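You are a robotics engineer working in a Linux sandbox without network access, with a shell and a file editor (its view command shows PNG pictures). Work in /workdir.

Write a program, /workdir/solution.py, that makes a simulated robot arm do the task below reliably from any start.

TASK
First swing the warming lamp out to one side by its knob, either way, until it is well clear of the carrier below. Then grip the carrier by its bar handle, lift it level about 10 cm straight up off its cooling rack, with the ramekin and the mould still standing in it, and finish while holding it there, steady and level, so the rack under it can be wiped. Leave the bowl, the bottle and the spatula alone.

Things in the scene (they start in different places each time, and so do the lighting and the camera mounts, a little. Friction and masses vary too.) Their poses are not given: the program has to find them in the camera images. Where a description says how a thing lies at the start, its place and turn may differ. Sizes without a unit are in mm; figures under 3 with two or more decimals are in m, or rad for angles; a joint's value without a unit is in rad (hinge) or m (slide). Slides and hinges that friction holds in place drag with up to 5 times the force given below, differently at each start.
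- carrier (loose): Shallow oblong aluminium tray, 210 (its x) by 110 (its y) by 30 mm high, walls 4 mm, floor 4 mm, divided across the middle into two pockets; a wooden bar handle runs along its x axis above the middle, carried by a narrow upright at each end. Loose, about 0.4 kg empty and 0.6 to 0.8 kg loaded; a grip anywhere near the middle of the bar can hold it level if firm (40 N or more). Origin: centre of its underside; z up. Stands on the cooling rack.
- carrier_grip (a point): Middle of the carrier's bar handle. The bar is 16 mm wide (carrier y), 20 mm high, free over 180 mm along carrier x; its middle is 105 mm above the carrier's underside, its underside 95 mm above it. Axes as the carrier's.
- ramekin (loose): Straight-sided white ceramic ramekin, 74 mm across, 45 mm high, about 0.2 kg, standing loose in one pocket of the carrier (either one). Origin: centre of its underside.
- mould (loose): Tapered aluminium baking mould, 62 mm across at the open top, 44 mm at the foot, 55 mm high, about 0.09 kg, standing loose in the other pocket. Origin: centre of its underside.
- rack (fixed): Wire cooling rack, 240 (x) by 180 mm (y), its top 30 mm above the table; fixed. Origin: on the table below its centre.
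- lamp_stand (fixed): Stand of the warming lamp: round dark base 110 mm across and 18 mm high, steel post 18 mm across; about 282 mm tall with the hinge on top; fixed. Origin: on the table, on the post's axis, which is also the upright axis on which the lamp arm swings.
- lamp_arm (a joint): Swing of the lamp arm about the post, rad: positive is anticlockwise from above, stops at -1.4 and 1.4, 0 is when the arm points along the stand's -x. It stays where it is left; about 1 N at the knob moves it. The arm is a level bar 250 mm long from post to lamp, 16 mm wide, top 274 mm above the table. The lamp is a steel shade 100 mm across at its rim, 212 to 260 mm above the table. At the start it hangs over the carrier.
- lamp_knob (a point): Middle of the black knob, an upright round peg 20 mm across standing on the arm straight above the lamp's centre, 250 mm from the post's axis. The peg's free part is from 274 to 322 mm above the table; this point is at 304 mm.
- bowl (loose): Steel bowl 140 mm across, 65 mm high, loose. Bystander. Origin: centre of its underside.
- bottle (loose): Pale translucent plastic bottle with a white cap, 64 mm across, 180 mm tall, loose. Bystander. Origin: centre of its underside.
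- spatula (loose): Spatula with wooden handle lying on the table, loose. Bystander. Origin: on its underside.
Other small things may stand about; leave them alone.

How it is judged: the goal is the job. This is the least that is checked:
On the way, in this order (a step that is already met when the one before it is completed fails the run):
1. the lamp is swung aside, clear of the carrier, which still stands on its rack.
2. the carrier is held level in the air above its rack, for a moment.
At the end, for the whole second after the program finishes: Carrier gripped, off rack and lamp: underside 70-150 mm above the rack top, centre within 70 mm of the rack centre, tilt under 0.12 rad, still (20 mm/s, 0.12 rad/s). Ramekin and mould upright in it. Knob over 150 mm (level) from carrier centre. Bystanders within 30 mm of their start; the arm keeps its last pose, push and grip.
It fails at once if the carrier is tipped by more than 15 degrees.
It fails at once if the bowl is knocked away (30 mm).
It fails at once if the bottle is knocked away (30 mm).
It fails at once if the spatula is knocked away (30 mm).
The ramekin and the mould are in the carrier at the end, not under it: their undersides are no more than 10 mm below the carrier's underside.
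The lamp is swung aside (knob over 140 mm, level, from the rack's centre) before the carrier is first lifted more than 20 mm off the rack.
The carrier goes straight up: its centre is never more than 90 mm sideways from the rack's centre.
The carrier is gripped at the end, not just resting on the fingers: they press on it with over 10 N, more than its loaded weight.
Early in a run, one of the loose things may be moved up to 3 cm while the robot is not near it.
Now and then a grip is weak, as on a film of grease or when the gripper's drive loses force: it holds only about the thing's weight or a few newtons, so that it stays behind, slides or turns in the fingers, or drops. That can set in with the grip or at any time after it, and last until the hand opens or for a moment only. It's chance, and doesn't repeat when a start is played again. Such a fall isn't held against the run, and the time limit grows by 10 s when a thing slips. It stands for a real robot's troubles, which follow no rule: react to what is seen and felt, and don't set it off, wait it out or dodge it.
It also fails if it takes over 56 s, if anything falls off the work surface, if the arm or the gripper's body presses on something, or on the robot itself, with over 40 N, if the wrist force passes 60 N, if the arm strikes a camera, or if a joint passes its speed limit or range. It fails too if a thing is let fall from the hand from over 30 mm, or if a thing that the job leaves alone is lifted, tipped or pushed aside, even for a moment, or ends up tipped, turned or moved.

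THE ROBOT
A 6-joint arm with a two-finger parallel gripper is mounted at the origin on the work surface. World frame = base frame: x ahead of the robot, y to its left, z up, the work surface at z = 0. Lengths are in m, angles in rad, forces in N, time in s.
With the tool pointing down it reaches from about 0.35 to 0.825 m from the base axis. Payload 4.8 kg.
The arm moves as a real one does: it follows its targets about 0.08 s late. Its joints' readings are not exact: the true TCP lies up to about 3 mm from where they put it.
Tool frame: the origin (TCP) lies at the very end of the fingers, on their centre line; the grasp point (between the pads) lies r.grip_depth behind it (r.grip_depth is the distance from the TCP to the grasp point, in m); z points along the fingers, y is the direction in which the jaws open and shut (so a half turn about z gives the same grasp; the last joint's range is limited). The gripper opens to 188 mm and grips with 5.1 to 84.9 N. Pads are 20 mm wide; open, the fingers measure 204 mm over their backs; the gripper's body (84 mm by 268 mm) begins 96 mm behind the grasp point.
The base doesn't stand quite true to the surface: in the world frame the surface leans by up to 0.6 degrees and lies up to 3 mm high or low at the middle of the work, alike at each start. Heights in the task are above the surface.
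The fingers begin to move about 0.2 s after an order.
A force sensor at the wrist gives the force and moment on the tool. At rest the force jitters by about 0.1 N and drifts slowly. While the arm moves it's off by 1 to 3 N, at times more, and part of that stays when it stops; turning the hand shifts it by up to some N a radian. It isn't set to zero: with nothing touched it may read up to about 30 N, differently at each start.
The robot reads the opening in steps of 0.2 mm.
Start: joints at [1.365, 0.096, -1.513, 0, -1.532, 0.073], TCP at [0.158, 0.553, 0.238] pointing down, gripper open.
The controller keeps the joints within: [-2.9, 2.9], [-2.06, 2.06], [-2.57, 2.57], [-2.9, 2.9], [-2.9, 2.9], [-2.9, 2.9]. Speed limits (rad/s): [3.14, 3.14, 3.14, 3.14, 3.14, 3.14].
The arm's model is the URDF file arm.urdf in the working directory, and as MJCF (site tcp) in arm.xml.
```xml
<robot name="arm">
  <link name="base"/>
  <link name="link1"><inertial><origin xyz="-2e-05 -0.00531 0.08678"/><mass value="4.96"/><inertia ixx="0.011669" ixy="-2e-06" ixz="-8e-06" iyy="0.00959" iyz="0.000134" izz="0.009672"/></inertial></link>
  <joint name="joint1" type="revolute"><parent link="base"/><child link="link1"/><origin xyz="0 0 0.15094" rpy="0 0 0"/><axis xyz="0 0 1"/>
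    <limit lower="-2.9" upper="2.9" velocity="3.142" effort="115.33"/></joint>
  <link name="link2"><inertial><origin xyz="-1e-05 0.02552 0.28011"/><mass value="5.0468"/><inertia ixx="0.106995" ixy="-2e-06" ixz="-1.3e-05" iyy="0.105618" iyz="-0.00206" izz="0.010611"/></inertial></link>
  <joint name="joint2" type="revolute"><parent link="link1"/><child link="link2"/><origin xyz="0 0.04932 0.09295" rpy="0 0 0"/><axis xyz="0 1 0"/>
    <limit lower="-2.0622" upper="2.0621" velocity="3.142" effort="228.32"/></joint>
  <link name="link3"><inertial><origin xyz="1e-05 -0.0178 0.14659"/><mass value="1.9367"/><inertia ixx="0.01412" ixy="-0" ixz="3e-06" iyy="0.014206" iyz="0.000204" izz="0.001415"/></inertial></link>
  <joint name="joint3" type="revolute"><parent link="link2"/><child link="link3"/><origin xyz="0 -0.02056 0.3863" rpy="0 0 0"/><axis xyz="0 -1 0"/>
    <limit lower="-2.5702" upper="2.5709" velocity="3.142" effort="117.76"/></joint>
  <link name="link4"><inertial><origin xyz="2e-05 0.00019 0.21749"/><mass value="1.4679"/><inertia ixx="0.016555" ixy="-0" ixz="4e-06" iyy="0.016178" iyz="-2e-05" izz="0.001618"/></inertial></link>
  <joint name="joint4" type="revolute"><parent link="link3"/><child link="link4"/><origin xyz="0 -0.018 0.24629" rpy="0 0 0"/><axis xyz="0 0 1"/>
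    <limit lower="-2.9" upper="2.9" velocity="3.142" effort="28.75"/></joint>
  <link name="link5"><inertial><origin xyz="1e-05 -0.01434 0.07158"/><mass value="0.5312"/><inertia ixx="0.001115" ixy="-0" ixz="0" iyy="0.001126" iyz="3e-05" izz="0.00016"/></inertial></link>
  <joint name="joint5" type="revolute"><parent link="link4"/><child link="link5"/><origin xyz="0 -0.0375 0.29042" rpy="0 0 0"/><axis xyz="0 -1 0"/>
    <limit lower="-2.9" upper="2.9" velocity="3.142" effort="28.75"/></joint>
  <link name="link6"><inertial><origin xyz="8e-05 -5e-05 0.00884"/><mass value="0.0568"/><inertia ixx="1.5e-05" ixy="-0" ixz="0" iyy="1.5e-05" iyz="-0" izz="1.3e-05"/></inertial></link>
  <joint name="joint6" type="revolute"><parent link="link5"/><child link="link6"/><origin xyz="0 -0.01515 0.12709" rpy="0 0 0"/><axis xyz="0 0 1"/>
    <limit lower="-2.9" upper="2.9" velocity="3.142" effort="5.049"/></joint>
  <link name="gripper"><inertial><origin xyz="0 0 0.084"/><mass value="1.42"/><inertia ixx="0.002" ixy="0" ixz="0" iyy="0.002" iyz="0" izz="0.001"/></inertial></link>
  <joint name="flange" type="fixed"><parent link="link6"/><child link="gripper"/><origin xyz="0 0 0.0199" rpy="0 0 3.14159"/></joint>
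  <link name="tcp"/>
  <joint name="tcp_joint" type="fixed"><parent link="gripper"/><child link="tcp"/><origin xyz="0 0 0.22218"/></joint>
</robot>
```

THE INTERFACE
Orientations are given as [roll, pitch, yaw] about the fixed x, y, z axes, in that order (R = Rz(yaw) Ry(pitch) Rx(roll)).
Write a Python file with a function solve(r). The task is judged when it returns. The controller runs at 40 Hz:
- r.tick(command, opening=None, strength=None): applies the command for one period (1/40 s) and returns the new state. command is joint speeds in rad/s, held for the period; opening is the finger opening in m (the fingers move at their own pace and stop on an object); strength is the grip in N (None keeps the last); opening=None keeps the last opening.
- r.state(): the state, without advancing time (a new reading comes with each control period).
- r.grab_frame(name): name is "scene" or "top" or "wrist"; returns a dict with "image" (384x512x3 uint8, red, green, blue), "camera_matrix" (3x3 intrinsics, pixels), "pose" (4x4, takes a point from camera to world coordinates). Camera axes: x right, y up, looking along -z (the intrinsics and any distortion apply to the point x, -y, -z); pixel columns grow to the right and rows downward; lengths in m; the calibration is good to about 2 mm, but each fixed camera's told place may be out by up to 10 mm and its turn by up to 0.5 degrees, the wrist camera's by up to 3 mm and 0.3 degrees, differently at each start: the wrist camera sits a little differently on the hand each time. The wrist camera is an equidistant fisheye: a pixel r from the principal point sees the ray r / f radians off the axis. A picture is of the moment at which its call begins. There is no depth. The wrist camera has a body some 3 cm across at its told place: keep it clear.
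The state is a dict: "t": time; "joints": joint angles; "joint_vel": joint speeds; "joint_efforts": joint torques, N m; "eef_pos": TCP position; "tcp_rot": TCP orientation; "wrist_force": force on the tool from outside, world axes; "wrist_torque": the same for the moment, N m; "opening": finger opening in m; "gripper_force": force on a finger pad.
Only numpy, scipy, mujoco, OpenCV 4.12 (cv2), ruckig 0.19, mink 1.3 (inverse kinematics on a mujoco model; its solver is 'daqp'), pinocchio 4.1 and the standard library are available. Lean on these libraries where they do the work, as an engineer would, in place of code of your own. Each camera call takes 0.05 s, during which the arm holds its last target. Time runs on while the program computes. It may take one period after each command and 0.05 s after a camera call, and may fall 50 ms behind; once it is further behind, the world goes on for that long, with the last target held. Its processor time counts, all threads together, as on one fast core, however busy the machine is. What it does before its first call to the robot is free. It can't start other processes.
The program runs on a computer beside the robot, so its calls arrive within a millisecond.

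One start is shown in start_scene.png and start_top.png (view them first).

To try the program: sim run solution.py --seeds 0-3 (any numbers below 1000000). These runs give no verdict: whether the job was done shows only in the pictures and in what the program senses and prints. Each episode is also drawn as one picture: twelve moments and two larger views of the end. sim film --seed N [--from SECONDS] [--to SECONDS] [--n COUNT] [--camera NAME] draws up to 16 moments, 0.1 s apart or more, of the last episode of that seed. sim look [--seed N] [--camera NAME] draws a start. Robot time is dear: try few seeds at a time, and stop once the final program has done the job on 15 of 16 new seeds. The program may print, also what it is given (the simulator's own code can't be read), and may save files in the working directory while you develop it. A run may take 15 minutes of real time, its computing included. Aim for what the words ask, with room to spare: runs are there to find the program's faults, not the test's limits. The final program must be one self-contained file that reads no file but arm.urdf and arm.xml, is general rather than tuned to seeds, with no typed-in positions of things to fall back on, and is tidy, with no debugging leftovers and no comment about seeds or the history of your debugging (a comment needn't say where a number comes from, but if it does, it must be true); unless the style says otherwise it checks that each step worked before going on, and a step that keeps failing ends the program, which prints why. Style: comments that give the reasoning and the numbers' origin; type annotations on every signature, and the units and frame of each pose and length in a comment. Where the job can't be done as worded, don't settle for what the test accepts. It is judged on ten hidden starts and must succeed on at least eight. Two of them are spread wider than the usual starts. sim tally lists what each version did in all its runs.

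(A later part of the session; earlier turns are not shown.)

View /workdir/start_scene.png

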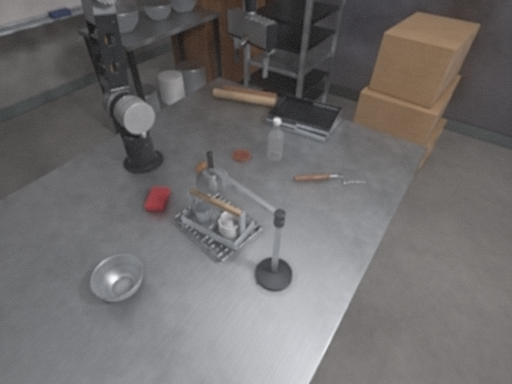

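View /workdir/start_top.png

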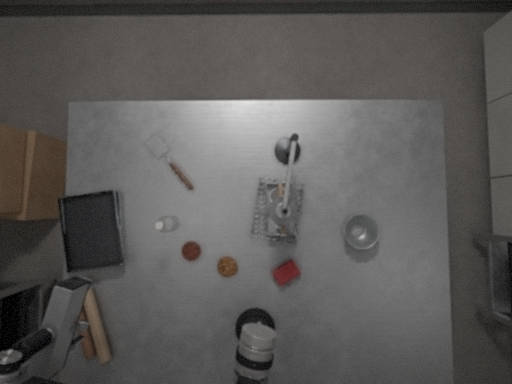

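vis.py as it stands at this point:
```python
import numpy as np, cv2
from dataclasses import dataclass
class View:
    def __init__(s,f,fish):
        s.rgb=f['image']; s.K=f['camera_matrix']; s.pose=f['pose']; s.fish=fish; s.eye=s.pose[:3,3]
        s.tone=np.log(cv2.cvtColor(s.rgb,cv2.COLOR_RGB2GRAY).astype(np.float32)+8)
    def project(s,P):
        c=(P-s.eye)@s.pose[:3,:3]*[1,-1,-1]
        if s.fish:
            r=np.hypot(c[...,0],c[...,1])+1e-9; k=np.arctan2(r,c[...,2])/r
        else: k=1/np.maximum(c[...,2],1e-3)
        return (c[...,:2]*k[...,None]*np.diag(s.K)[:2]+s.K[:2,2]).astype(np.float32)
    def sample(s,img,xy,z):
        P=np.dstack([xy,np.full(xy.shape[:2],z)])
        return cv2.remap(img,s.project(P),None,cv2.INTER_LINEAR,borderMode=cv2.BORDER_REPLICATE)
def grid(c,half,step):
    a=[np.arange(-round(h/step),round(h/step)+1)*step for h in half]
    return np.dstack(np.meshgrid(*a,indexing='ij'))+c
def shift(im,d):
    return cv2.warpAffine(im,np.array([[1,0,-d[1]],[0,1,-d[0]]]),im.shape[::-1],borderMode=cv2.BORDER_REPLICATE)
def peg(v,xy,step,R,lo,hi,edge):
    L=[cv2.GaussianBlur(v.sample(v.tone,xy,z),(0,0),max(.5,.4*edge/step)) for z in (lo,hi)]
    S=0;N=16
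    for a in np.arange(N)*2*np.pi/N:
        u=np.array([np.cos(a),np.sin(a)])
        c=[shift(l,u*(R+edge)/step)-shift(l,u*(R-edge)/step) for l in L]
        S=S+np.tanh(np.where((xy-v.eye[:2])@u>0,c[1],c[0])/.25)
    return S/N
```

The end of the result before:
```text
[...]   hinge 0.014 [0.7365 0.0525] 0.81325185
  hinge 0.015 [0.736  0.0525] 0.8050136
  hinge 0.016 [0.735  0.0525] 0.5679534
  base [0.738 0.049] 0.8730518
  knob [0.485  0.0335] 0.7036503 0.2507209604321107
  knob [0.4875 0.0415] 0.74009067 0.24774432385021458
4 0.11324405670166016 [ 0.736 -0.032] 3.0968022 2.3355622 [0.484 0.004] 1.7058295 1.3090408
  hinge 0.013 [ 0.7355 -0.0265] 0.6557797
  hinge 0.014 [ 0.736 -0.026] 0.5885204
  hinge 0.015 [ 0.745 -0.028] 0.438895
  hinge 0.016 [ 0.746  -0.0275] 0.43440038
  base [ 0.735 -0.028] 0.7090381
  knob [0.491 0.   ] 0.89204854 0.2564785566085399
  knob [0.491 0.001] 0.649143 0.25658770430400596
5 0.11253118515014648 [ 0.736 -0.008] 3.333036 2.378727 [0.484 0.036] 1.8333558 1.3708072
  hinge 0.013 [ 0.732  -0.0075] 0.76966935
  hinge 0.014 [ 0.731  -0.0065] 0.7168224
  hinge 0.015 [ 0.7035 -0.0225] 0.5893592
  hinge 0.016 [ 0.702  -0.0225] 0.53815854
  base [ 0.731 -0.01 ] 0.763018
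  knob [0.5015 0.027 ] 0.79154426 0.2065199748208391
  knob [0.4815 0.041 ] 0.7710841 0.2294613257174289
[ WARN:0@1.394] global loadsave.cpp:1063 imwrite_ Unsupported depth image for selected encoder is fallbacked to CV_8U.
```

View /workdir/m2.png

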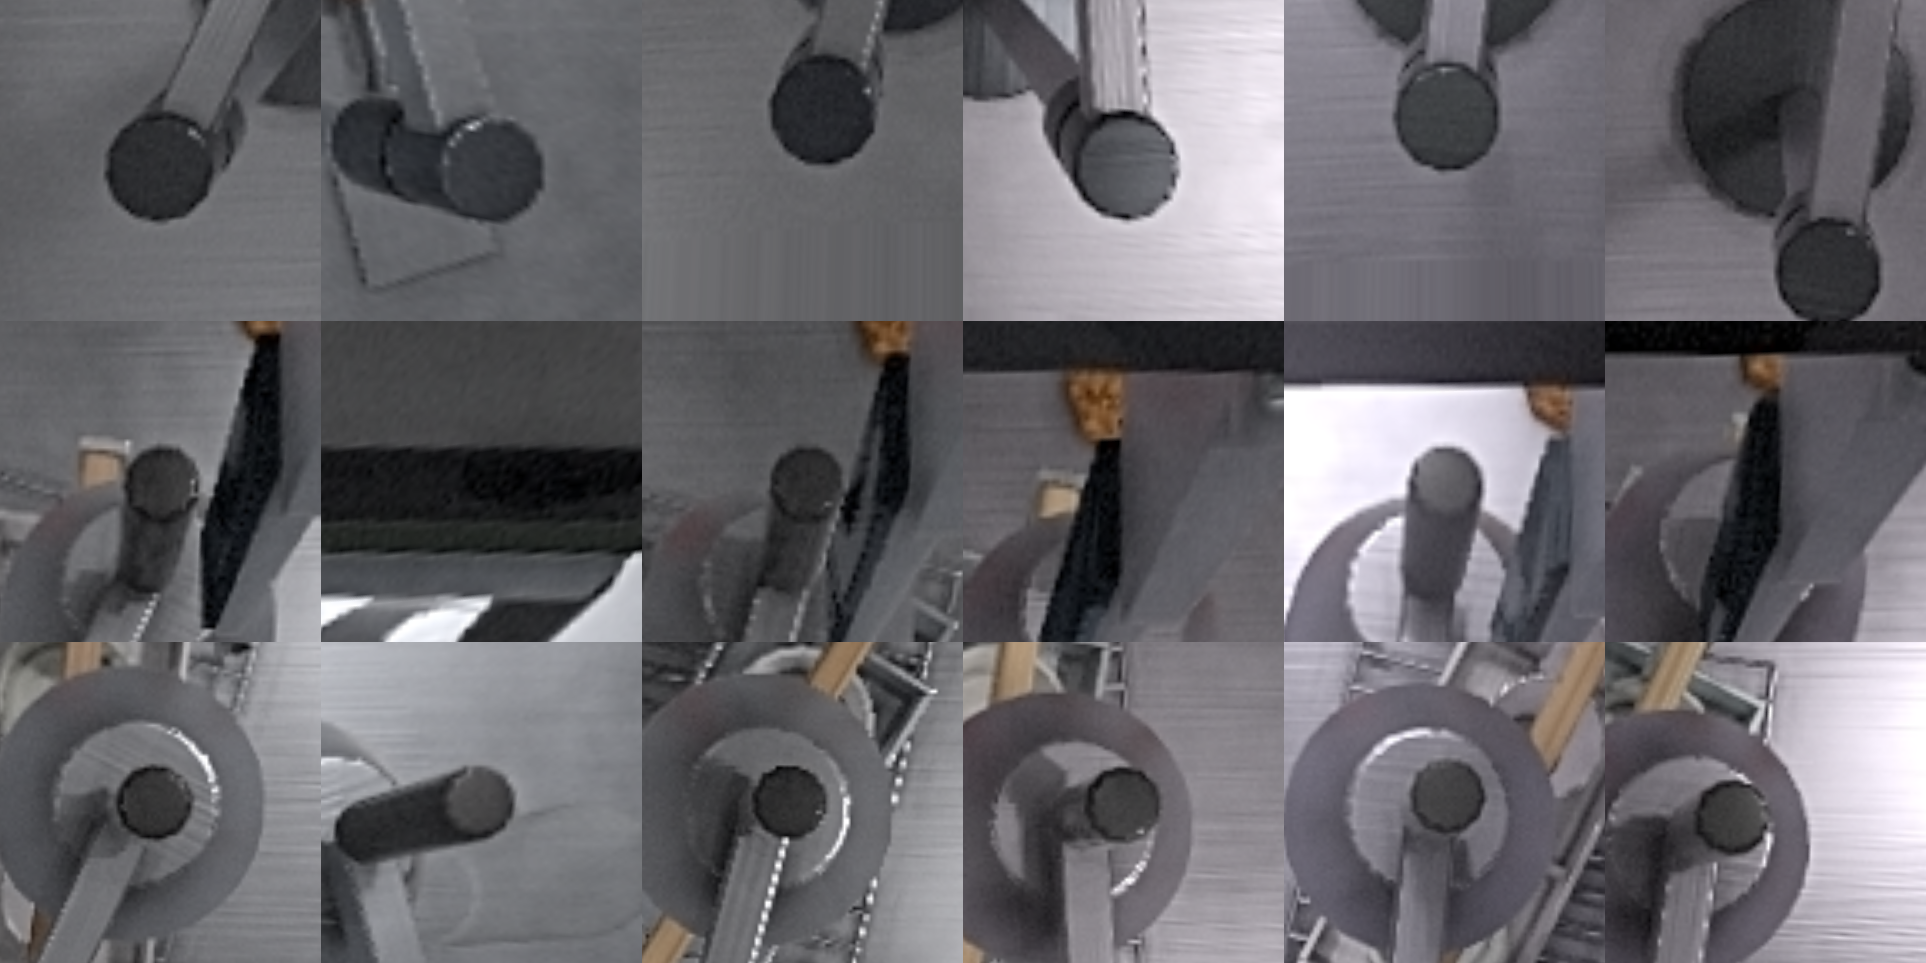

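```bash
cd /workdir; cat > t2.py <<'E'
from vis import *
import pickle,time
from scipy.spatial.transform import Rotation as Ro
np.set_printoptions(precision=4,suppress=True)
def circ(v,xy,st,R,z,blur):
    L=cv2.GaussianBlur(v.sample(v.tone,xy,z),(0,0),blur/st)
    g=np.array(np.gradient(L,st)); n=np.hypot(*g); w=n/(n+.02/blur); d=g/(n+1e-9)
    S=0;N=32
    for a in np.arange(N)*2*np.pi/N:
        u=np.array([np.cos(a),np.sin(a)])
        S=S+shift((w*np.clip(np.tensordot(u,d,1),0,1)**6).astype(np.float32),u*R/st)
    return S/N
crops=[]
for i in range(6):
    F,W=pickle.load(open(f'data/s{i}.pkl','rb'))
    for s,f in W[:3]:
        R=Ro.from_euler('xyz',s['tcp_rot']).as_matrix(); print(R.T@(f['pose'][:3,3]-s['eef_pos']),end='')
    print()
    w1,w2=View(W[1][1],1),View(W[2][1],1)
    p=[[.744,-.108],[.696,.244],[.76,-.056],[.748,.048],[.736,-.032],[.736,-.008]][i]
    g=grid(p,(.11,.11),.001)
    for R,z,b in ((.013,.282,.001),(.055,.018,.002)):
        s=circ(w1,g,.001,R,z,b); p2=g.reshape(-1,2)[s.argmax()];print(i,R,p2,s.max(),s[np.linalg.norm(g-p2,axis=2)>.008].max())
        if R<.02: h=p2
    g=grid([.49,[0,.16,0,0,0,0][i]],(.12,.12),.001)
    s=circ(w2,g,.001,.01,.322,.001); k=g.reshape(-1,2)[s.argmax()];print('  knob',k,s.max(),s[np.linalg.norm(g-k,axis=2)>.008].max(),np.linalg.norm(k-h))
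    im=w2.sample(w2.rgb,grid(k,(.15,.15),.001),.145); f=im.astype(np.float32)
    c=(f[...,0]-f[...,2])/(f[...,0]+f[...,2]+20)
    crops.append(np.vstack([im,np.dstack([np.clip(c*800,0,255).astype(np.uint8)]*3)]))
cv2.imwrite('m2.png',np.hstack(crops)[...,::-1])
s,f=W[2];R=Ro.from_euler('xyz',s['tcp_rot']).as_matrix()
im=cv2.resize(f['image'],None,fx=4,fy=4,interpolation=cv2.INTER_CUBIC)
for y in (-.035,.035):
  for x in (-.01,.01):
    for z in np.arange(0,.061,.01):
        u=(w2.project(s['eef_pos']+R@[x,y,-z])+.5)*4; cv2.circle(im,(int(u[0]),int(u[1])),3,(255,255,0),-1)
cv2.imwrite('m1.png',im[800:1300,500:1600,::-1])
E
python t2.py
```

View /workdir/m2.png

View /workdir/m1.png

```text
[ 0.0784 -0.0083 -0.2016][ 0.0784 -0.0083 -0.2016][ 0.0784 -0.0083 -0.2016]
0 0.013 [ 0.733 -0.106] 0.75045246 0.3898053
0 0.055 [ 0.734 -0.107] 0.6466391 0.4311894
  knob [0.509 0.003] 0.84797764 0.40306392 0.24911242441917664
[ 0.0784 -0.0083 -0.2016][ 0.0784 -0.0083 -0.2016][ 0.0784 -0.0083 -0.2016]
1 0.013 [0.702 0.228] 0.5687047 0.46853086
1 0.055 [0.701 0.224] 0.74603534 0.48929384
  knob [0.463 0.158] 0.67424375 0.5096962 0.24904015740438326
[ 0.0784 -0.0083 -0.2016][ 0.0784 -0.0083 -0.2016][ 0.0784 -0.0083 -0.2016]
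2 0.013 [ 0.743 -0.059] 0.80275416 0.42605227
2 0.055 [ 0.745 -0.061] 0.6254855 0.44619426
  knob [0.503 0.007] 0.8082801 0.44056547 0.24890962215229848
[ 0.0784 -0.0083 -0.2016][ 0.0784 -0.0083 -0.2016][ 0.0784 -0.0083 -0.2016]
3 0.013 [0.736 0.053] 0.6886461 0.38093674
3 0.055 [0.737 0.049] 0.70366395 0.574938
  knob [0.488 0.041] 0.7838416 0.4553977 0.24829015284541592
[ 0.0784 -0.0083 -0.2016][ 0.0784 -0.0083 -0.2016][ 0.0784 -0.0083 -0.2016]
4 0.013 [ 0.735 -0.027] 0.8030347 0.35971028
4 0.055 [ 0.738 -0.028] 0.69618565 0.422092
  knob [0.489 0.002] 0.7875453 0.4137544 0.24770345173210648
[ 0.0784 -0.0083 -0.2016][ 0.0784 -0.0083 -0.2016][ 0.0784 -0.0083 -0.2016]
5 0.013 [ 0.73  -0.007] 0.79976094 0.42730054
5 0.055 [ 0.732 -0.009] 0.68314767 0.38643798
  knob [0.485 0.032] 0.67502683 0.4626376 0.24808466296810852
```

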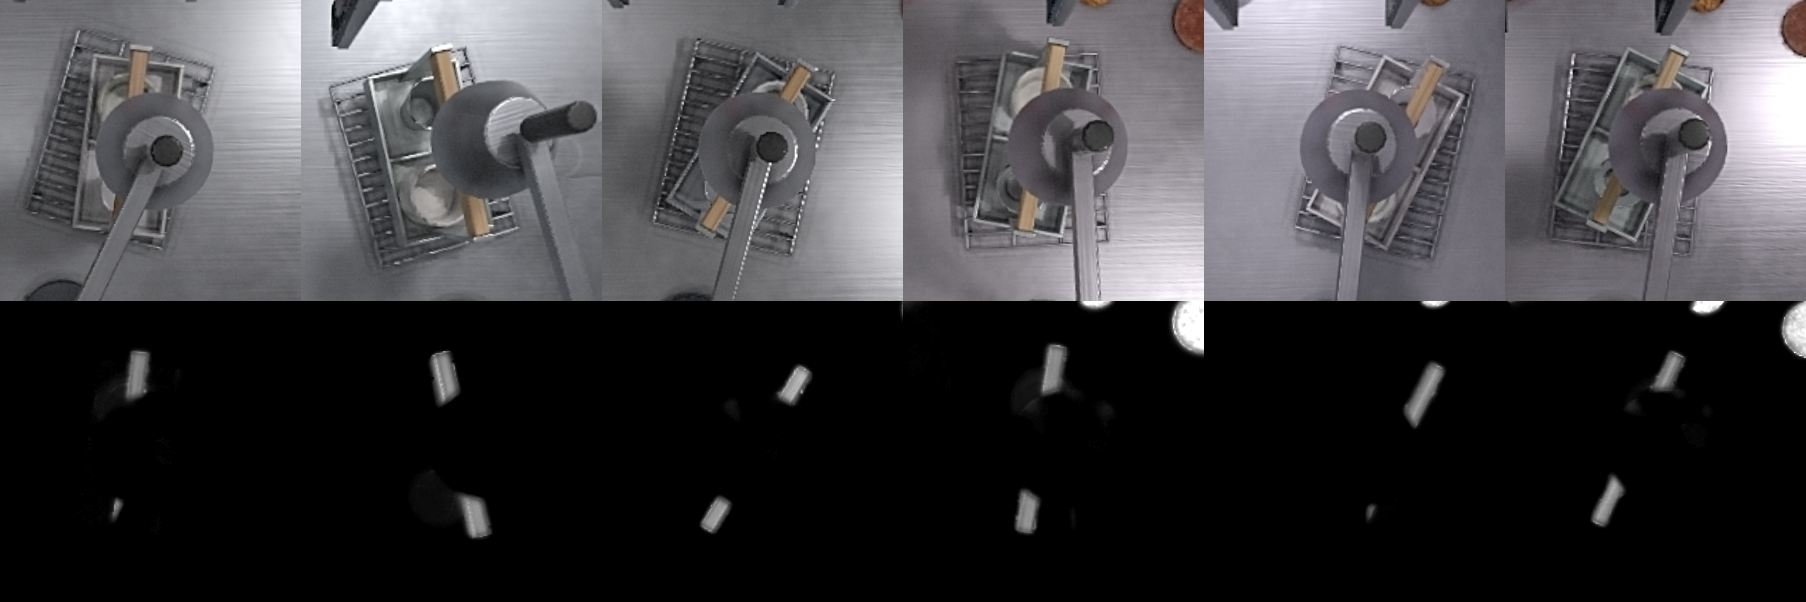

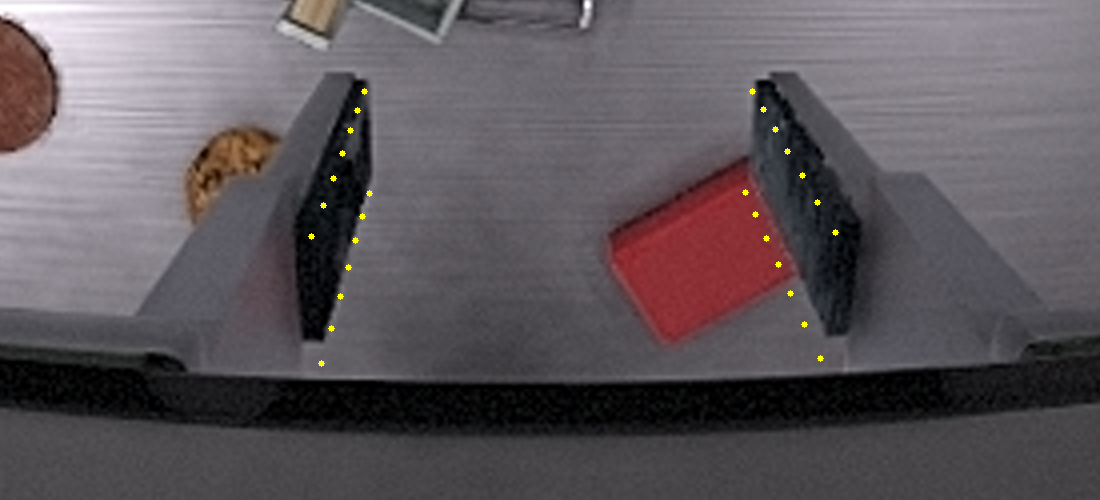

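```bash
cd /workdir; cat > solution.py <<'E'
"""Swing the warming lamp aside by its knob, then lift the carrier 10 cm and hold it.

The fixed cameras place the lamp only to about 20 mm, so they just aim the wrist camera.
All heights are known, so one wrist picture resampled onto a level plane gives a place.

Units are m, rad, N and s. Unless noted, places are in the world frame and heights are
above the table, taken as z = 0 (the clearances absorb its few mm of lean and offset).
A "place" is [x, y]. A "pose" is [x, y, z, yaw] of the TCP with the fingers pointing down:
yaw is the heading of the tool's x axis, and the jaws close across that heading.
"""
from typing import Any, Callable, Optional

import cv2
import mink
import mujoco
import numpy as np
import ruckig
from scipy.spatial.transform import Rotation

Array = np.ndarray

# Sizes and heights from the task description, m.
BASE_RADIUS, BASE_TOP = 0.055, 0.018
HINGE_TOP = 0.282
LAMP_ARM, SHADE_RADIUS = 0.250, 0.050
KNOB_RADIUS, KNOB_FOOT, KNOB_MIDDLE, KNOB_TOP = 0.010, 0.274, 0.304, 0.322
BAR_LENGTH, BAR_WIDTH = 0.180, 0.016
TRAY_RIM, BAR_MIDDLE, BAR_TOP = 0.060, 0.135, 0.145  # with the carrier on the 30 mm rack
HAND_HALF_SIZE = np.array([0.042, 0.134])  # gripper body, along tool x and y
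LIFT = 0.100
# The hinge's dark cap, estimated from wrist pictures, m.
HINGE_RADIUS, HINGE_FOOT = 0.013, 0.250

TRAVEL_Z = KNOB_TOP + 0.040  # m, TCP: the knob is the tallest thing under the hand's path
HOVER_Z = BAR_TOP + 0.085  # m, TCP: about as low as keeps the whole bar in the wrist view
OPENING = 0.060  # m: 20 mm to spare on each side of the knob or the bar
KNOB_GRIP = 15.0  # N: three times the hinge's worst drag, yet light enough to give way
BAR_GRIP = 75.0  # N: well over the 40 N that holds the carrier level
TRIAL_LIFT = 0.015  # m: shows whether the grip bears while a drop would still be harmless
# Swing from the post-to-carrier line, rad. It puts the knob about 250 mm from the carrier
# (hand and shade together need at most 190 mm) and stays short of the stops at 1.4.
SWING = 1.05
SHADE_GAP = 0.030  # m: least gap to accept between the shade and the gripper's body
KNOB_ASIDE = 0.200  # m: least distance to accept from knob to carrier (the task asks 150 mm)
CONTACT = 12.0  # N: a change in wrist force well above the sensor's error in motion
ATTEMPTS = 4  # of each step; more would not fit in the time limit


class StepFailed(Exception):
    """A step cannot be completed; the message says why."""


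def heading(angle: float) -> Array:
    """Level unit vector at `angle` (rad) anticlockwise from x."""
    return np.array([np.cos(angle), np.sin(angle)])


def bearing(vector: Array) -> float:
    """Angle (rad) of a level vector anticlockwise from x."""
    return float(np.arctan2(vector[1], vector[0]))


def axes(angle: float) -> Array:
    """Rows: the x and y axes of a level frame turned by `angle` (rad)."""
    return np.array([heading(angle), heading(angle + np.pi / 2)])


def wrap(angle: float, period: float = 2 * np.pi) -> float:
    """The equivalent of `angle` nearest to zero, rad."""
    return (angle + period / 2) % period - period / 2


# ---------------------------------------------------------------------------- seeing


class Grid:
    """Level raster of world places, `step` apart, reaching `half` (m, along its own x and y)
    from the place `centre`. Its x is the row index and has the heading `yaw`."""

    def __init__(self, centre: Array, half: tuple[float, float], step: float,
                 yaw: float = 0.0) -> None:
        ticks = [np.arange(-round(h / step), round(h / step) + 1) * step for h in half]
        self.places = centre + np.dstack(np.meshgrid(*ticks, indexing="ij")) @ axes(yaw)
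        self.step = step

    def at(self, layer: Array, offset: Array) -> Array:
        """For each cell, the layer's value `offset` (m, grid axes) away."""
        rows, cols = offset / self.step
        shift = np.array([[1, 0, -cols], [0, 1, -rows]])
        return cv2.warpAffine(layer, shift, layer.shape[::-1], borderMode=cv2.BORDER_REPLICATE)

    def spread(self, layer: Array, radius: float) -> Array:
        """For each cell, the layer's best value within `radius` (m)."""
        size = 2 * round(radius / self.step) + 1
        return cv2.dilate(layer, cv2.getStructuringElement(cv2.MORPH_ELLIPSE, (size, size)))

    def distance(self, place: Array) -> Array:
        """Each cell's distance (m) from a world place."""
        return np.linalg.norm(self.places - place, axis=2)

    def peak(self, layer: Array) -> tuple[Array, float]:
        """World place and value of the layer's maximum."""
        return self.places.reshape(-1, 2)[layer.argmax()], float(layer.max())


class View:
    """One picture with its camera model."""

    def __init__(self, r: Any, camera: str) -> None:
        frame = r.grab_frame(camera)
        self.fisheye = camera == "wrist"
        self.intrinsics = frame["camera_matrix"]
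        self.turn = frame["pose"][:3, :3]  # camera axes in the world
        self.eye = frame["pose"][:3, 3]  # m, world
        rgb = frame["image"].astype(np.float32)
        # Log brightness and relative red-over-blue hardly depend on the light's strength.
        # The added grey levels keep the noise in black areas from blowing up.
        self.tone = np.log(cv2.cvtColor(rgb, cv2.COLOR_RGB2GRAY) + 8)
        self.warmth = (rgb[..., 0] - rgb[..., 2]) / (rgb[..., 0] + rgb[..., 2] + 20)

    def flatten(self, image: Array, grid: Grid, z: float) -> Array:
        """Resample the image onto the grid at height z (m): things there get their true shape."""
        points = np.dstack([grid.places, np.full(grid.places.shape[:2], z)])
        rays = (points - self.eye) @ self.turn * [1, -1, -1]
        if self.fisheye:
            off_axis = np.hypot(rays[..., 0], rays[..., 1]) + 1e-9
            scale = np.arctan2(off_axis, rays[..., 2]) / off_axis
        else:
            scale = 1 / np.maximum(rays[..., 2], 1e-3)
        focal, principal = np.diag(self.intrinsics)[:2], self.intrinsics[:2, 2]
        pixels = (rays[..., :2] * scale[..., None] * focal + principal).astype(np.float32)
        return cv2.remap(image, pixels, None, cv2.INTER_LINEAR, borderMode=cv2.BORDER_REPLICATE)


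def dark_peg(view: View, grid: Grid, radius: float, foot: float, top: float) -> Array:
    """Score (up to 1) of a dark upright cylinder (sizes in m) on each cell of an unturned grid.

    It compares the tone just inside and outside the outline, which suits blurred pictures.
    """
    margin = 0.007  # m: about two pixels of a fixed camera
    low, high = (cv2.GaussianBlur(view.flatten(view.tone, grid, z), (3, 3), 0.6)
                 for z in (foot, top))
    sight = grid.places - view.eye[:2]
    votes = []
    for angle in np.linspace(0, 2 * np.pi, 16, endpoint=False):
        out = heading(angle)
        at_foot, at_top = (grid.at(tone, out * (radius + margin))
                           - grid.at(tone, out * (radius - margin)) for tone in (low, high))
        # The outline is the top rim on the far side and the foot on the near side. Votes
        # level off near 25 % contrast, so one glaring edge cannot outvote a whole outline.
        votes.append(np.tanh(np.where(sight @ out > 0, at_top, at_foot) / 0.25))
    return np.mean(votes, axis=0)


def dark_disc(view: View, grid: Grid, radius: float, z: float) -> Array:
    """Score (0 to 1) of a dark level disc (radius and height in m) on an unturned grid.

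    It counts the edges that face outward round the rim, so shadows do not pull it aside.
    """
    blur = (view.eye[2] - z) / view.intrinsics[0, 0]  # m: one pixel at this height
    tone = cv2.GaussianBlur(view.flatten(view.tone, grid, z), (0, 0), blur / grid.step)
    slope = np.dstack(np.gradient(tone, grid.step / blur))
    steepness = np.linalg.norm(slope, axis=2) + 1e-9
    weight = steepness / (steepness + 0.02)  # under 2 % a pixel is mostly noise
    votes = []
    for angle in np.linspace(0, 2 * np.pi, 32, endpoint=False):
        # The sixth power halves the vote of an edge that is 27 degrees askew.
        facing = np.clip(slope @ heading(angle) / steepness, 0, 1) ** 6
        votes.append(grid.at(weight * facing, radius * heading(angle)))
    return np.mean(votes, axis=0)


def spot_lamp(top: View, scene: View) -> tuple[Array, Array]:
    """Rough world places of the post and the knob, from the two fixed cameras."""
    grid = Grid(np.array([0.65, 0.0]), (0.4, 0.55), 0.004)  # all the work area ahead

    def in_both(radius: float, foot: float, height: float) -> Array:
        # The two calibrations can disagree by some 25 mm at the table.
        return (dark_peg(top, grid, radius, foot, height)
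                + grid.spread(dark_peg(scene, grid, radius, foot, height), 0.024))

    hinges = grid.spread(in_both(HINGE_RADIUS, HINGE_FOOT, HINGE_TOP), grid.step)
    post, _ = grid.peak(in_both(BASE_RADIUS, 0.0, BASE_TOP) + hinges)
    on_arc = abs(grid.distance(post) - LAMP_ARM) < 0.012
    knob, _ = grid.peak(in_both(KNOB_RADIUS, KNOB_FOOT, KNOB_TOP) * on_arc)
    return post, knob


def find_post(view: View, guess: Array) -> Optional[Array]:
    """World place of the post near the place `guess`: the hinge's cap right above the base."""
    grid = Grid(guess, (0.11, 0.11), 0.001)
    bases = grid.spread(dark_disc(view, grid, BASE_RADIUS, BASE_TOP), 0.005)
    post, score = grid.peak((dark_disc(view, grid, HINGE_RADIUS, HINGE_TOP) + bases) / 2)
    return post if score > 0.5 else None  # half of the rims must show


def find_knob(view: View, guess: Array, post: Array) -> Optional[Array]:
    """World place of the knob near the place `guess`, an arm's length from the post."""
    grid = Grid(guess, (0.10, 0.10), 0.001)
    on_arc = abs(grid.distance(post) - LAMP_ARM) < 0.012
    knob, score = grid.peak(dark_disc(view, grid, KNOB_RADIUS, KNOB_TOP) * on_arc)
    return knob if score > 0.5 else None  # half of the rim must show


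def find_bar(view: View, guess: Array, least_seen: float) -> Optional[tuple[Array, float]]:
    """World place of the bar's middle and its heading (rad), near the place `guess`.

    The bar is a wood-coloured strip with no wood beside it, which rules out wider brown
    things. The share `least_seen` of it must show, which rules out shorter ones.
    """
    grid = Grid(guess, (0.19, 0.19), 0.002)
    warmth = view.flatten(view.warmth, grid, BAR_TOP)
    # The median is the light's own tint on the steel; in pictures the wood is 0.2 above it.
    wood = (warmth - np.median(warmth) > 0.09).astype(np.float32)
    near = grid.distance(guess) < 0.11  # m: the lamp starts over some part of the carrier
    offsets = Grid(np.zeros(2), (0.11, 0.11), grid.step).places
    half = np.array([BAR_LENGTH, BAR_WIDTH]) / 2
    best, middle, yaw = -np.inf, guess, 0.0
    for angle in np.linspace(0, np.pi, 60, endpoint=False):
        outside = (abs(offsets @ axes(angle).T) - half).max(axis=2)
        # A 6 mm border is left neutral: the bar's side face shows there.
        strip, surround = outside <= 0, (outside > 0.006) & (outside < 0.016)
        kernel = (strip.astype(np.float32) - surround) / strip.sum()
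        place, score = grid.peak(cv2.filter2D(wood, -1, kernel) * near)
        if score > best:
            best, middle, yaw = score, place, angle
    return (middle, wrap(yaw, np.pi)) if best > least_seen else None


def measure_bar(view: View, middle: Array, yaw: float) -> tuple[Array, float]:
    """Sharpen the world place and heading (rad) of a bar seen whole from straight above."""
    grid = Grid(middle, (BAR_LENGTH / 2 + 0.012, BAR_WIDTH), 0.0005, yaw)
    warmth = view.flatten(view.warmth, grid, BAR_TOP)
    # The bar fills nearly half of this window, so the two percentiles are steel and wood.
    wood = grid.places[warmth > np.percentile(warmth, [20, 80]).mean()]
    line = cv2.fitLine(wood.astype(np.float32), cv2.DIST_L2, 0, 0.01, 0.01).ravel()
    return wood.mean(axis=0), wrap(bearing(line[:2]), np.pi)


def carrier_unmoved(before: View, now: View, grip: Array) -> bool:
    """Whether the carrier has risen with the hand, still level, since it was gripped.

    `before` was taken at the TCP pose `grip`, with the carrier level on the rack. The tray
    hangs 75 mm below the bar, so 3 mm of shift there is a tilt of 0.04 rad, a third of what
    is allowed. Sinking in the fingers shows as a better match on a lower plane.
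    """
    pocket = grip[:2] + 0.05 * heading(grip[3])  # place of the pocket under the camera
    travel = now.eye - before.eye  # m, world

    def edges(view: View, centre: Array, half: float, z: float) -> Array:
        # Band-passed, because the broad reflections in the metal change as it rises.
        tone = view.flatten(view.tone, Grid(centre, (half, half), 0.001, grip[3]), z)
        return cv2.GaussianBlur(tone, (0, 0), 1) - cv2.GaussianBlur(tone, (0, 0), 4)

    template = edges(before, pocket, 0.054, TRAY_RIM)
    sags = np.arange(0, 0.025, 0.003)  # m
    scores = np.array([
        cv2.matchTemplate(edges(now, pocket + travel[:2], 0.074, TRAY_RIM + travel[2] - sag),
                          template, cv2.TM_CCOEFF_NORMED) for sag in sags])
    level, row, col = np.unravel_index(scores.argmax(), scores.shape)
    shift = 0.001 * np.hypot(row - scores.shape[1] // 2, col - scores.shape[2] // 2)  # m
    return bool(scores.max() > 0.4 and shift < 0.0035 and sags[level] < 0.008)


# ---------------------------------------------------------------------------- moving


class Arm:
    """Smooth rest-to-rest motion of the downward-pointing hand."""

    PERIOD = 1 / 40  # s

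    def __init__(self, r: Any) -> None:
        model = mujoco.MjModel.from_xml_path("arm.xml")
        self.r = r
        self.state = r.state()
        self.joints = mink.Configuration(model, self.state["joints"])  # as commanded
        self.task = mink.FrameTask("tcp", "site", position_cost=1.0, orientation_cost=1.0)
        speeds = {model.joint(i).name: 2.2 for i in range(model.njnt)}  # rad/s, 70 % of limit
        self.limits = [mink.ConfigurationLimit(model), mink.VelocityLimit(model, speeds)]
        self.pose = np.r_[self.state["eef_pos"], self.state["tcp_rot"][2]]  # as commanded
        # The wrist camera's level offset from the TCP: m, ahead and to the left of the hand.
        self.camera = axes(self.pose[3]) @ (View(r, "wrist").eye[:2] - self.pose[:2])

    def step(self, pose: Array) -> None:
        """Drive the TCP's target to `pose` in one period."""
        turn = mink.SO3.from_matrix(Rotation.from_euler("xz", [np.pi, pose[3]]).as_matrix())
        self.task.set_target(mink.SE3.from_rotation_and_translation(turn, pose[:3]))
        speeds = mink.solve_ik(self.joints, [self.task], self.PERIOD, "daqp",
                               damping=1e-5, limits=self.limits)
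        self.joints.integrate_inplace(speeds, self.PERIOD)
        self.pose = pose
        self.state = self.r.tick(speeds)

    def follow(self, path: Callable[[float], Array], rate: float,
               stop: Optional[Callable[[], bool]] = None) -> bool:
        """Run along the poses path(0..1) at up to `rate` (1/s); False if `stop` cut it short."""
        planner = ruckig.Ruckig(1, self.PERIOD)
        now, then = ruckig.InputParameter(1), ruckig.OutputParameter(1)
        now.target_position = [1.0]
        # Full speed comes in about 0.4 s: gentle on the loose cups and on the force sensor.
        now.max_velocity, now.max_acceleration, now.max_jerk = [rate], [4 * rate], [30 * rate]
        result = ruckig.Result.Working
        while result == ruckig.Result.Working:
            if stop is not None and stop():
                return False  # guarded moves are slow enough to halt at once
            result = planner.update(now, then)
            then.pass_to_input(now)
            self.step(path(then.new_position[0]))
        return True

    def move(self, goal: Array, speed: float = 0.45,
             stop: Optional[Callable[[], bool]] = None) -> bool:
        """Go straight to the pose `goal` at up to `speed` (m/s) and 1.3 rad/s of yaw."""
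        start = self.pose
        change = goal - start
        seconds = max(np.linalg.norm(change[:3]) / speed, abs(change[3]) / 1.3, self.PERIOD)
        return self.follow(lambda share: start + share * change, 1 / seconds, stop)

    def move_z(self, z: float, speed: float = 0.25,
               stop: Optional[Callable[[], bool]] = None) -> bool:
        """Go straight up or down to the TCP height z (m) at up to `speed` (m/s)."""
        return self.move(np.r_[self.pose[:2], z, self.pose[3]], speed, stop)

    def descend(self, z: float, speed: float = 0.08) -> bool:
        """Go down to the TCP height z (m) at `speed` (m/s); False if something is in the way."""
        free = self.rest(0.1)[2]
        return self.move_z(z, speed, lambda: self.state["wrist_force"][2] - free > CONTACT)

    def rest(self, seconds: float) -> Array:
        """Hold still, and return the mean wrist force meanwhile (N, world)."""
        forces = []
        for _ in range(round(seconds / self.PERIOD)):
            self.state = self.r.tick(np.zeros(6))
            forces.append(self.state["wrist_force"])
        return np.mean(forces, axis=0)

    def look_down_on(self, place: Array, z: float, yaw: float) -> View:
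        """Wrist picture from straight above a world place, where errors of height do not
        shift it, with the TCP at height z (m) and the heading `yaw` (rad)."""
        tcp = place - self.camera @ axes(yaw)
        # Stay within the reach (m from the base axis), which shrinks at travelling height.
        tcp *= np.clip(np.linalg.norm(tcp), 0.33, 0.73) / np.linalg.norm(tcp)
        self.move(np.r_[tcp, z, yaw])
        self.rest(0.25)  # three times the arm's lag
        return View(self.r, "wrist")

    def order_fingers(self, opening: float, strength: float) -> None:
        """Start the fingers toward `opening` (m) with `strength` (N)."""
        self.state = self.r.tick(np.zeros(6), opening, strength)

    def close_on(self, width: float, strength: float) -> bool:
        """Grip with `strength` (N); True if the fingers stop on something `width` (m) wide."""
        # Closing at 50 mm/s nudges an off-centre thing into line rather than knocking it.
        for opening in np.arange(OPENING, width - 0.004, -0.05 * self.PERIOD):
            self.order_fingers(opening, strength)
        self.order_fingers(0.0, strength)
        self.rest(0.45)  # the fingers' 0.2 s delay, and time for the force to build
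        return self.holds(width)

    def holds(self, width: float) -> bool:
        """Whether the fingers stand at about `width` (m)."""
        return abs(self.state["opening"] - width) < 0.005

    def release(self) -> None:
        """Open the fingers, and wait until they are clear."""
        self.order_fingers(OPENING, BAR_GRIP)
        deadline = self.state["t"] + 2.0  # s: several times what it takes
        while self.state["opening"] < OPENING - 0.005:
            if self.state["t"] > deadline:
                raise StepFailed("the fingers do not open")
            self.rest(self.PERIOD)


# ---------------------------------------------------------------------------- the job

# Level offsets of the camera (m, world) to try in turn; moving it also moves any glare.
VIEWPOINTS = np.array([[0.0, 0.0], [-0.03, 0.04], [-0.03, -0.04]])


def search(arm: Arm, name: str, place: Array, yaw: float, find: Callable[[View], Any]) -> Any:
    """Look down on a world place from travelling height until `find` gives a result."""
    for offset in VIEWPOINTS:
        found = find(arm.look_down_on(place + offset, TRAVEL_Z, yaw))
        if found is not None:
            return found
    raise StepFailed(f"the wrist camera does not find the {name}")


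def locate_knob(arm: Arm, guess: Array, post: Array) -> Array:
    """World place of the knob, near the place `guess`, seen with the hand turned to grip it."""
    return search(arm, "knob", guess, bearing(post - guess),
                  lambda view: find_knob(view, guess, post))


def swing_knob(arm: Arm, post: Array, knob: Array, goal: float) -> Array:
    """Lead the knob round the post (world places) until the knob-to-post heading is `goal`
    (rad). Ends at travelling height and returns the place where the knob should now be.

    The hand turns with the lamp's arm and grips across it, so a pad's face does the pushing.
    """
    start = bearing(post - knob)
    turn = wrap(goal - start)
    radius = float(np.linalg.norm(post - knob))  # m
    arm.move(np.r_[knob, TRAVEL_Z, start])
    arrived = arm.descend(KNOB_MIDDLE - arm.r.grip_depth)
    free = arm.rest(0.15)

    def load() -> Array:
        """Force on the hand, N: toward the post, and across the lamp's arm."""
        return axes(arm.pose[3]) @ (arm.state["wrist_force"] - free)[:2]

    def arc(share: float) -> Array:
        """TCP pose along the swing. The post is known only to a few mm, so the radius
        yields at 2 mm/s per N to any pull beyond the sensor's 4 N or so of error."""
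        nonlocal radius
        pull = load()[0]
        radius -= 0.002 * arm.PERIOD * (pull - np.clip(pull, -4.0, 4.0))
        yaw = start + share * turn
        return np.r_[post - radius * heading(yaw), arm.pose[2], yaw]

    if arrived and arm.close_on(2 * KNOB_RADIUS, KNOB_GRIP):
        # At 0.5 rad/s. A contact on top of the hinge's 5 N of drag means its end stop.
        arm.follow(arc, 0.5 / max(abs(turn), 0.05), lambda: abs(load()[1]) > CONTACT + 5.0)
        knob = arm.pose[:2]
    else:
        print("Missed the knob.")
    arm.release()
    arm.move_z(TRAVEL_Z)
    return knob


def lamp_is_clear(knob: Array, middle: Array, yaw: float) -> bool:
    """Whether the lamp at the world place `knob` is well clear of the carrier, and of the
    hand gripping the bar at the world place `middle` with the heading `yaw` (rad)."""
    beyond_hand = np.maximum(abs(axes(yaw) @ (knob - middle)) - HAND_HALF_SIZE, 0)
    return bool(np.linalg.norm(beyond_hand) > SHADE_RADIUS + SHADE_GAP
                and np.linalg.norm(knob - middle) > KNOB_ASIDE)


def clear_lamp(arm: Arm) -> tuple[Array, float]:
    """Swing the lamp aside. Returns the bar's world place and heading (rad)."""
    rough_post, rough_knob = spot_lamp(View(arm.r, "top"), View(arm.r, "scene"))
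    arm.order_fingers(OPENING, BAR_GRIP)
    arm.move_z(TRAVEL_Z)
    yaw = bearing(rough_post - rough_knob)
    # Seen from 30 mm to the side, the dark cap would merge with the dark base behind it;
    # from 100 mm it stands free against the table.
    post = search(arm, "lamp's post", rough_post - np.array([0.075, 0.07]) @ axes(yaw), yaw,
                  lambda view: find_post(view, rough_post))
    # The fixed cameras misplace the knob much as they do the post.
    knob = locate_knob(arm, rough_knob + post - rough_post, post)
    # Only the bar's ends show beside the shade. If they do not, the lamp marks the carrier.
    glimpse = find_bar(View(arm.r, "wrist"), knob, least_seen=0.2)
    middle = knob if glimpse is None else glimpse[0]
    # Take the side that ends nearer to the robot, where there is reach to spare.
    side = 1.0 if wrap(bearing(post - middle) - bearing(post)) < 0 else -1.0

    for _ in range(ATTEMPTS):
        left_at = swing_knob(arm, post, knob, bearing(post - middle) + side * SWING)
        knob = locate_knob(arm, left_at, post)
        middle, yaw = search(arm, "carrier's bar", middle, bearing(post - middle),
                             lambda view: find_bar(view, middle, least_seen=0.7))
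        if lamp_is_clear(knob, middle, yaw):
            print(f"The lamp is {1000 * np.linalg.norm(knob - middle):.0f} mm aside.")
            return middle, yaw
        print("The lamp is not yet clear.")
    raise StepFailed("the lamp does not come clear of the carrier")


def raise_carrier(arm: Arm, unloaded: float) -> Optional[str]:
    """Lift the gripped carrier, a little and then fully. Returns the fault, if there is one.

    `unloaded` is the upward wrist force (N) that the empty hand read here.
    """
    grip = arm.pose
    on_rack = View(arm.r, "wrist")

    def grip_gone() -> bool:
        # 40 N is the least that the task calls firm.
        return not arm.holds(BAR_WIDTH) or arm.state["gripper_force"] < 40.0

    for height, speed in ((TRIAL_LIFT, 0.04), (LIFT, 0.08)):  # m above the rack, m/s
        if not arm.move_z(grip[2] + height, speed, grip_gone):
            return "the grip gave way"
        arm.rest(0.3)  # let the arm catch up and the load settle
        weight = unloaded - arm.rest(0.15)[2]
        if weight < 3.0:  # N: half of the lightest loaded carrier
            return "the hand does not bear the carrier's weight"
        if not carrier_unmoved(on_rack, View(arm.r, "wrist"), grip):
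            return "the carrier slid or turned in the fingers"
        arm.rest(arm.PERIOD)
        if grip_gone():
            return "the grip gave way"
    return None


def lift_carrier(arm: Arm, middle: Array, yaw: float) -> None:
    """Grip the bar, last seen at the world place `middle` with the heading `yaw` (rad), and
    lift it. After a bad grip the carrier is set down, looked at and gripped afresh."""
    # The fingertips pass 6 mm deeper than usual, so that errors of height still leave the
    # bar's whole side on the pads. They stay 28 mm above the taller cup.
    grip_z = BAR_MIDDLE - arm.r.grip_depth - 0.006  # m
    arm.move(np.r_[middle - arm.camera @ axes(yaw), TRAVEL_Z, yaw])
    if not arm.descend(HOVER_Z, 0.15):
        raise StepFailed("something is in the way above the carrier")

    for _ in range(ATTEMPTS):
        for _ in range(ATTEMPTS):
            view = arm.look_down_on(middle, HOVER_Z, yaw)
            bar = find_bar(view, middle, least_seen=0.6)
            if bar is None:
                raise StepFailed("the carrier is not seen standing on its rack")
            middle, yaw = measure_bar(view, *bar)
            if np.linalg.norm(middle - view.eye[:2]) < BAR_WIDTH:  # no side face to bias it
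                break
        arm.move(np.r_[middle, HOVER_Z, yaw], 0.2)
        arrived = arm.descend(grip_z)
        arm.rest(0.15)
        unloaded = arm.rest(0.15)[2]
        if arrived and arm.close_on(BAR_WIDTH, BAR_GRIP):
            fault = raise_carrier(arm, unloaded)
        else:
            fault = "the fingers missed the bar"
        if fault is None:
            return
        print(f"No lift: {fault}.")
        # Whatever is still in the hand goes back on the rack before the fingers open.
        if arm.pose[2] > grip_z and arrived:
            arm.move_z(grip_z, 0.08, lambda: arm.state["opening"] < BAR_WIDTH / 2
                       or arm.state["wrist_force"][2] - unloaded > CONTACT / 2)
        arm.release()
        arm.move_z(HOVER_Z)
    raise StepFailed(f"the carrier could not be held in {ATTEMPTS} attempts")


def solve(r: Any) -> None:
    """Do the job with the robot `r`, or print why it stopped."""
    cv2.setNumThreads(1)  # the time of every thread counts against the clock
    arm = Arm(r)
    try:
        lift_carrier(arm, *clear_lamp(arm))
        print("Holding the carrier level above its rack.")
    except StepFailed as reason:
        print(f"Stopped: {reason}.")
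E
cat > tail.py <<'E'

import pickle, hashlib
_solve=solve
class Rec:
    def __init__(s,r): s.r=r; s.grip_depth=r.grip_depth; s.S=[]; s.F=[]
    def state(s): return s.r.state()
    def tick(s,*a):
        st=s.r.tick(*a); s.S.append(st); return st
    def grab_frame(s,n):
        f=s.r.grab_frame(n); s.F.append((n,s.r.state()['t'],f)); return f
def solve(r):
    np.set_printoptions(precision=4,suppress=True)
    R=Rec(r)
    try: _solve(R)
    finally:
        k=hashlib.md5(R.F[1][2]['pose'].tobytes()).hexdigest()[:6]; print('key',k)
        pickle.dump((R.S,R.F),open(f'data/r_{k}.pkl','wb'))
E
cat > mkdev.py <<'E'
s=open('solution.py').read()
def before(a,b):
    global s
    assert s.count(a)==1,a
    s=s.replace(a,'    '+b+'\n'+a)
before('    return post, knob\n','print("rough",post,knob)')
before('    return post if score','print("post",post,round(score,2))')
before('    return knob if score','print("knob",knob,round(score,2),round(np.linalg.norm(knob-post),4))')
before('    return (middle, wrap(yaw','print("bar",middle,round(wrap(yaw,np.pi),3),round(best,2))')
before('    return wood.mean','print("  fine",wood.mean(0),round(wrap(bearing(line[:2]),np.pi),3))')
before('    return bool(scores.max()','print("held",round(scores.max(),2),shift,sags[level])')
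open('dev.py','w').write(s+open('tail.py').read())
E
python mkdev.py; sim run dev.py --seeds 0-2
```

```text
seed 0: ran (26.8 s, 0.72 s of it while the program computed)
  peaks (forces smoothed over 0.04 s; joint_speed as a share of its limit): {'wrist_N': 7.38, 'joint_speed': 0.71}
  printed:
    rough [ 0.746 -0.108] [0.518 0.008]
    post [ 0.732 -0.107] 0.64
    knob [0.51  0.003] 0.85 0.2478
    bar [ 0.434 -0.009] 0.0 0.26
    knob [ 0.5427 -0.2707] 0.81 0.2503
    bar [ 0.504 -0.017] -0.105 0.98
    The lamp is 257 mm aside.
    bar [ 0.504 -0.019] -0.105 0.98
      fine [ 0.5021 -0.0181] -0.121
    held 0.97 0.0 0.0
    held 0.97 0.0 0.0
    Holding the carrier level above its rack.
    key 14af76
seed 1: ran (25.72 s, 0.7 s of it while the program computed)
  peaks (forces smoothed over 0.04 s; joint_speed as a share of its limit): {'wrist_N': 10.54, 'joint_speed': 0.68}
  printed:
    rough [0.698 0.24 ] [0.458 0.172]
    post [0.701 0.228] 0.59
    knob [0.463 0.162] 0.77 0.247
    bar [0.441 0.17 ] 0.262 0.23
    knob [ 0.6182 -0.0076] 0.72 0.2498
    bar [0.457 0.17 ] 0.209 1.0
    The lamp is 240 mm aside.
    bar [0.455 0.17 ] 0.209 0.99
      fine [0.4566 0.1706] 0.217
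    held 0.94 0.0 0.0
    held 0.94 0.001 0.0
    Holding the carrier level above its rack.
    key 272937
seed 2: ran (26.55 s, 0.7 s of it while the program computed)
  peaks (forces smoothed over 0.04 s; joint_speed as a share of its limit): {'wrist_N': 7.56, 'joint_speed': 0.69}
  printed:
    rough [ 0.762 -0.056] [0.514 0.012]
    post [ 0.743 -0.06 ] 0.71
    knob [0.503 0.008] 0.72 0.2494
    bar [0.501 0.01 ] -0.576 0.33
    knob [ 0.5609 -0.2311] 0.77 0.2499
    bar [0.501 0.012] -0.576 0.98
    The lamp is 250 mm aside.
    bar [0.501 0.012] -0.576 0.96
      fine [0.5008 0.0122] -0.55
    held 0.97 0.0 0.0
    held 0.97 0.0 0.0
    Holding the carrier level above its rack.
    key b73c54
seed 0 drawn, picture: /workdir/pics/film_10_0.png
seed 1 drawn, picture: /workdir/pics/film_10_1.png
seed 2 drawn, picture: /workdir/pics/film_10_2.png
3 run
```

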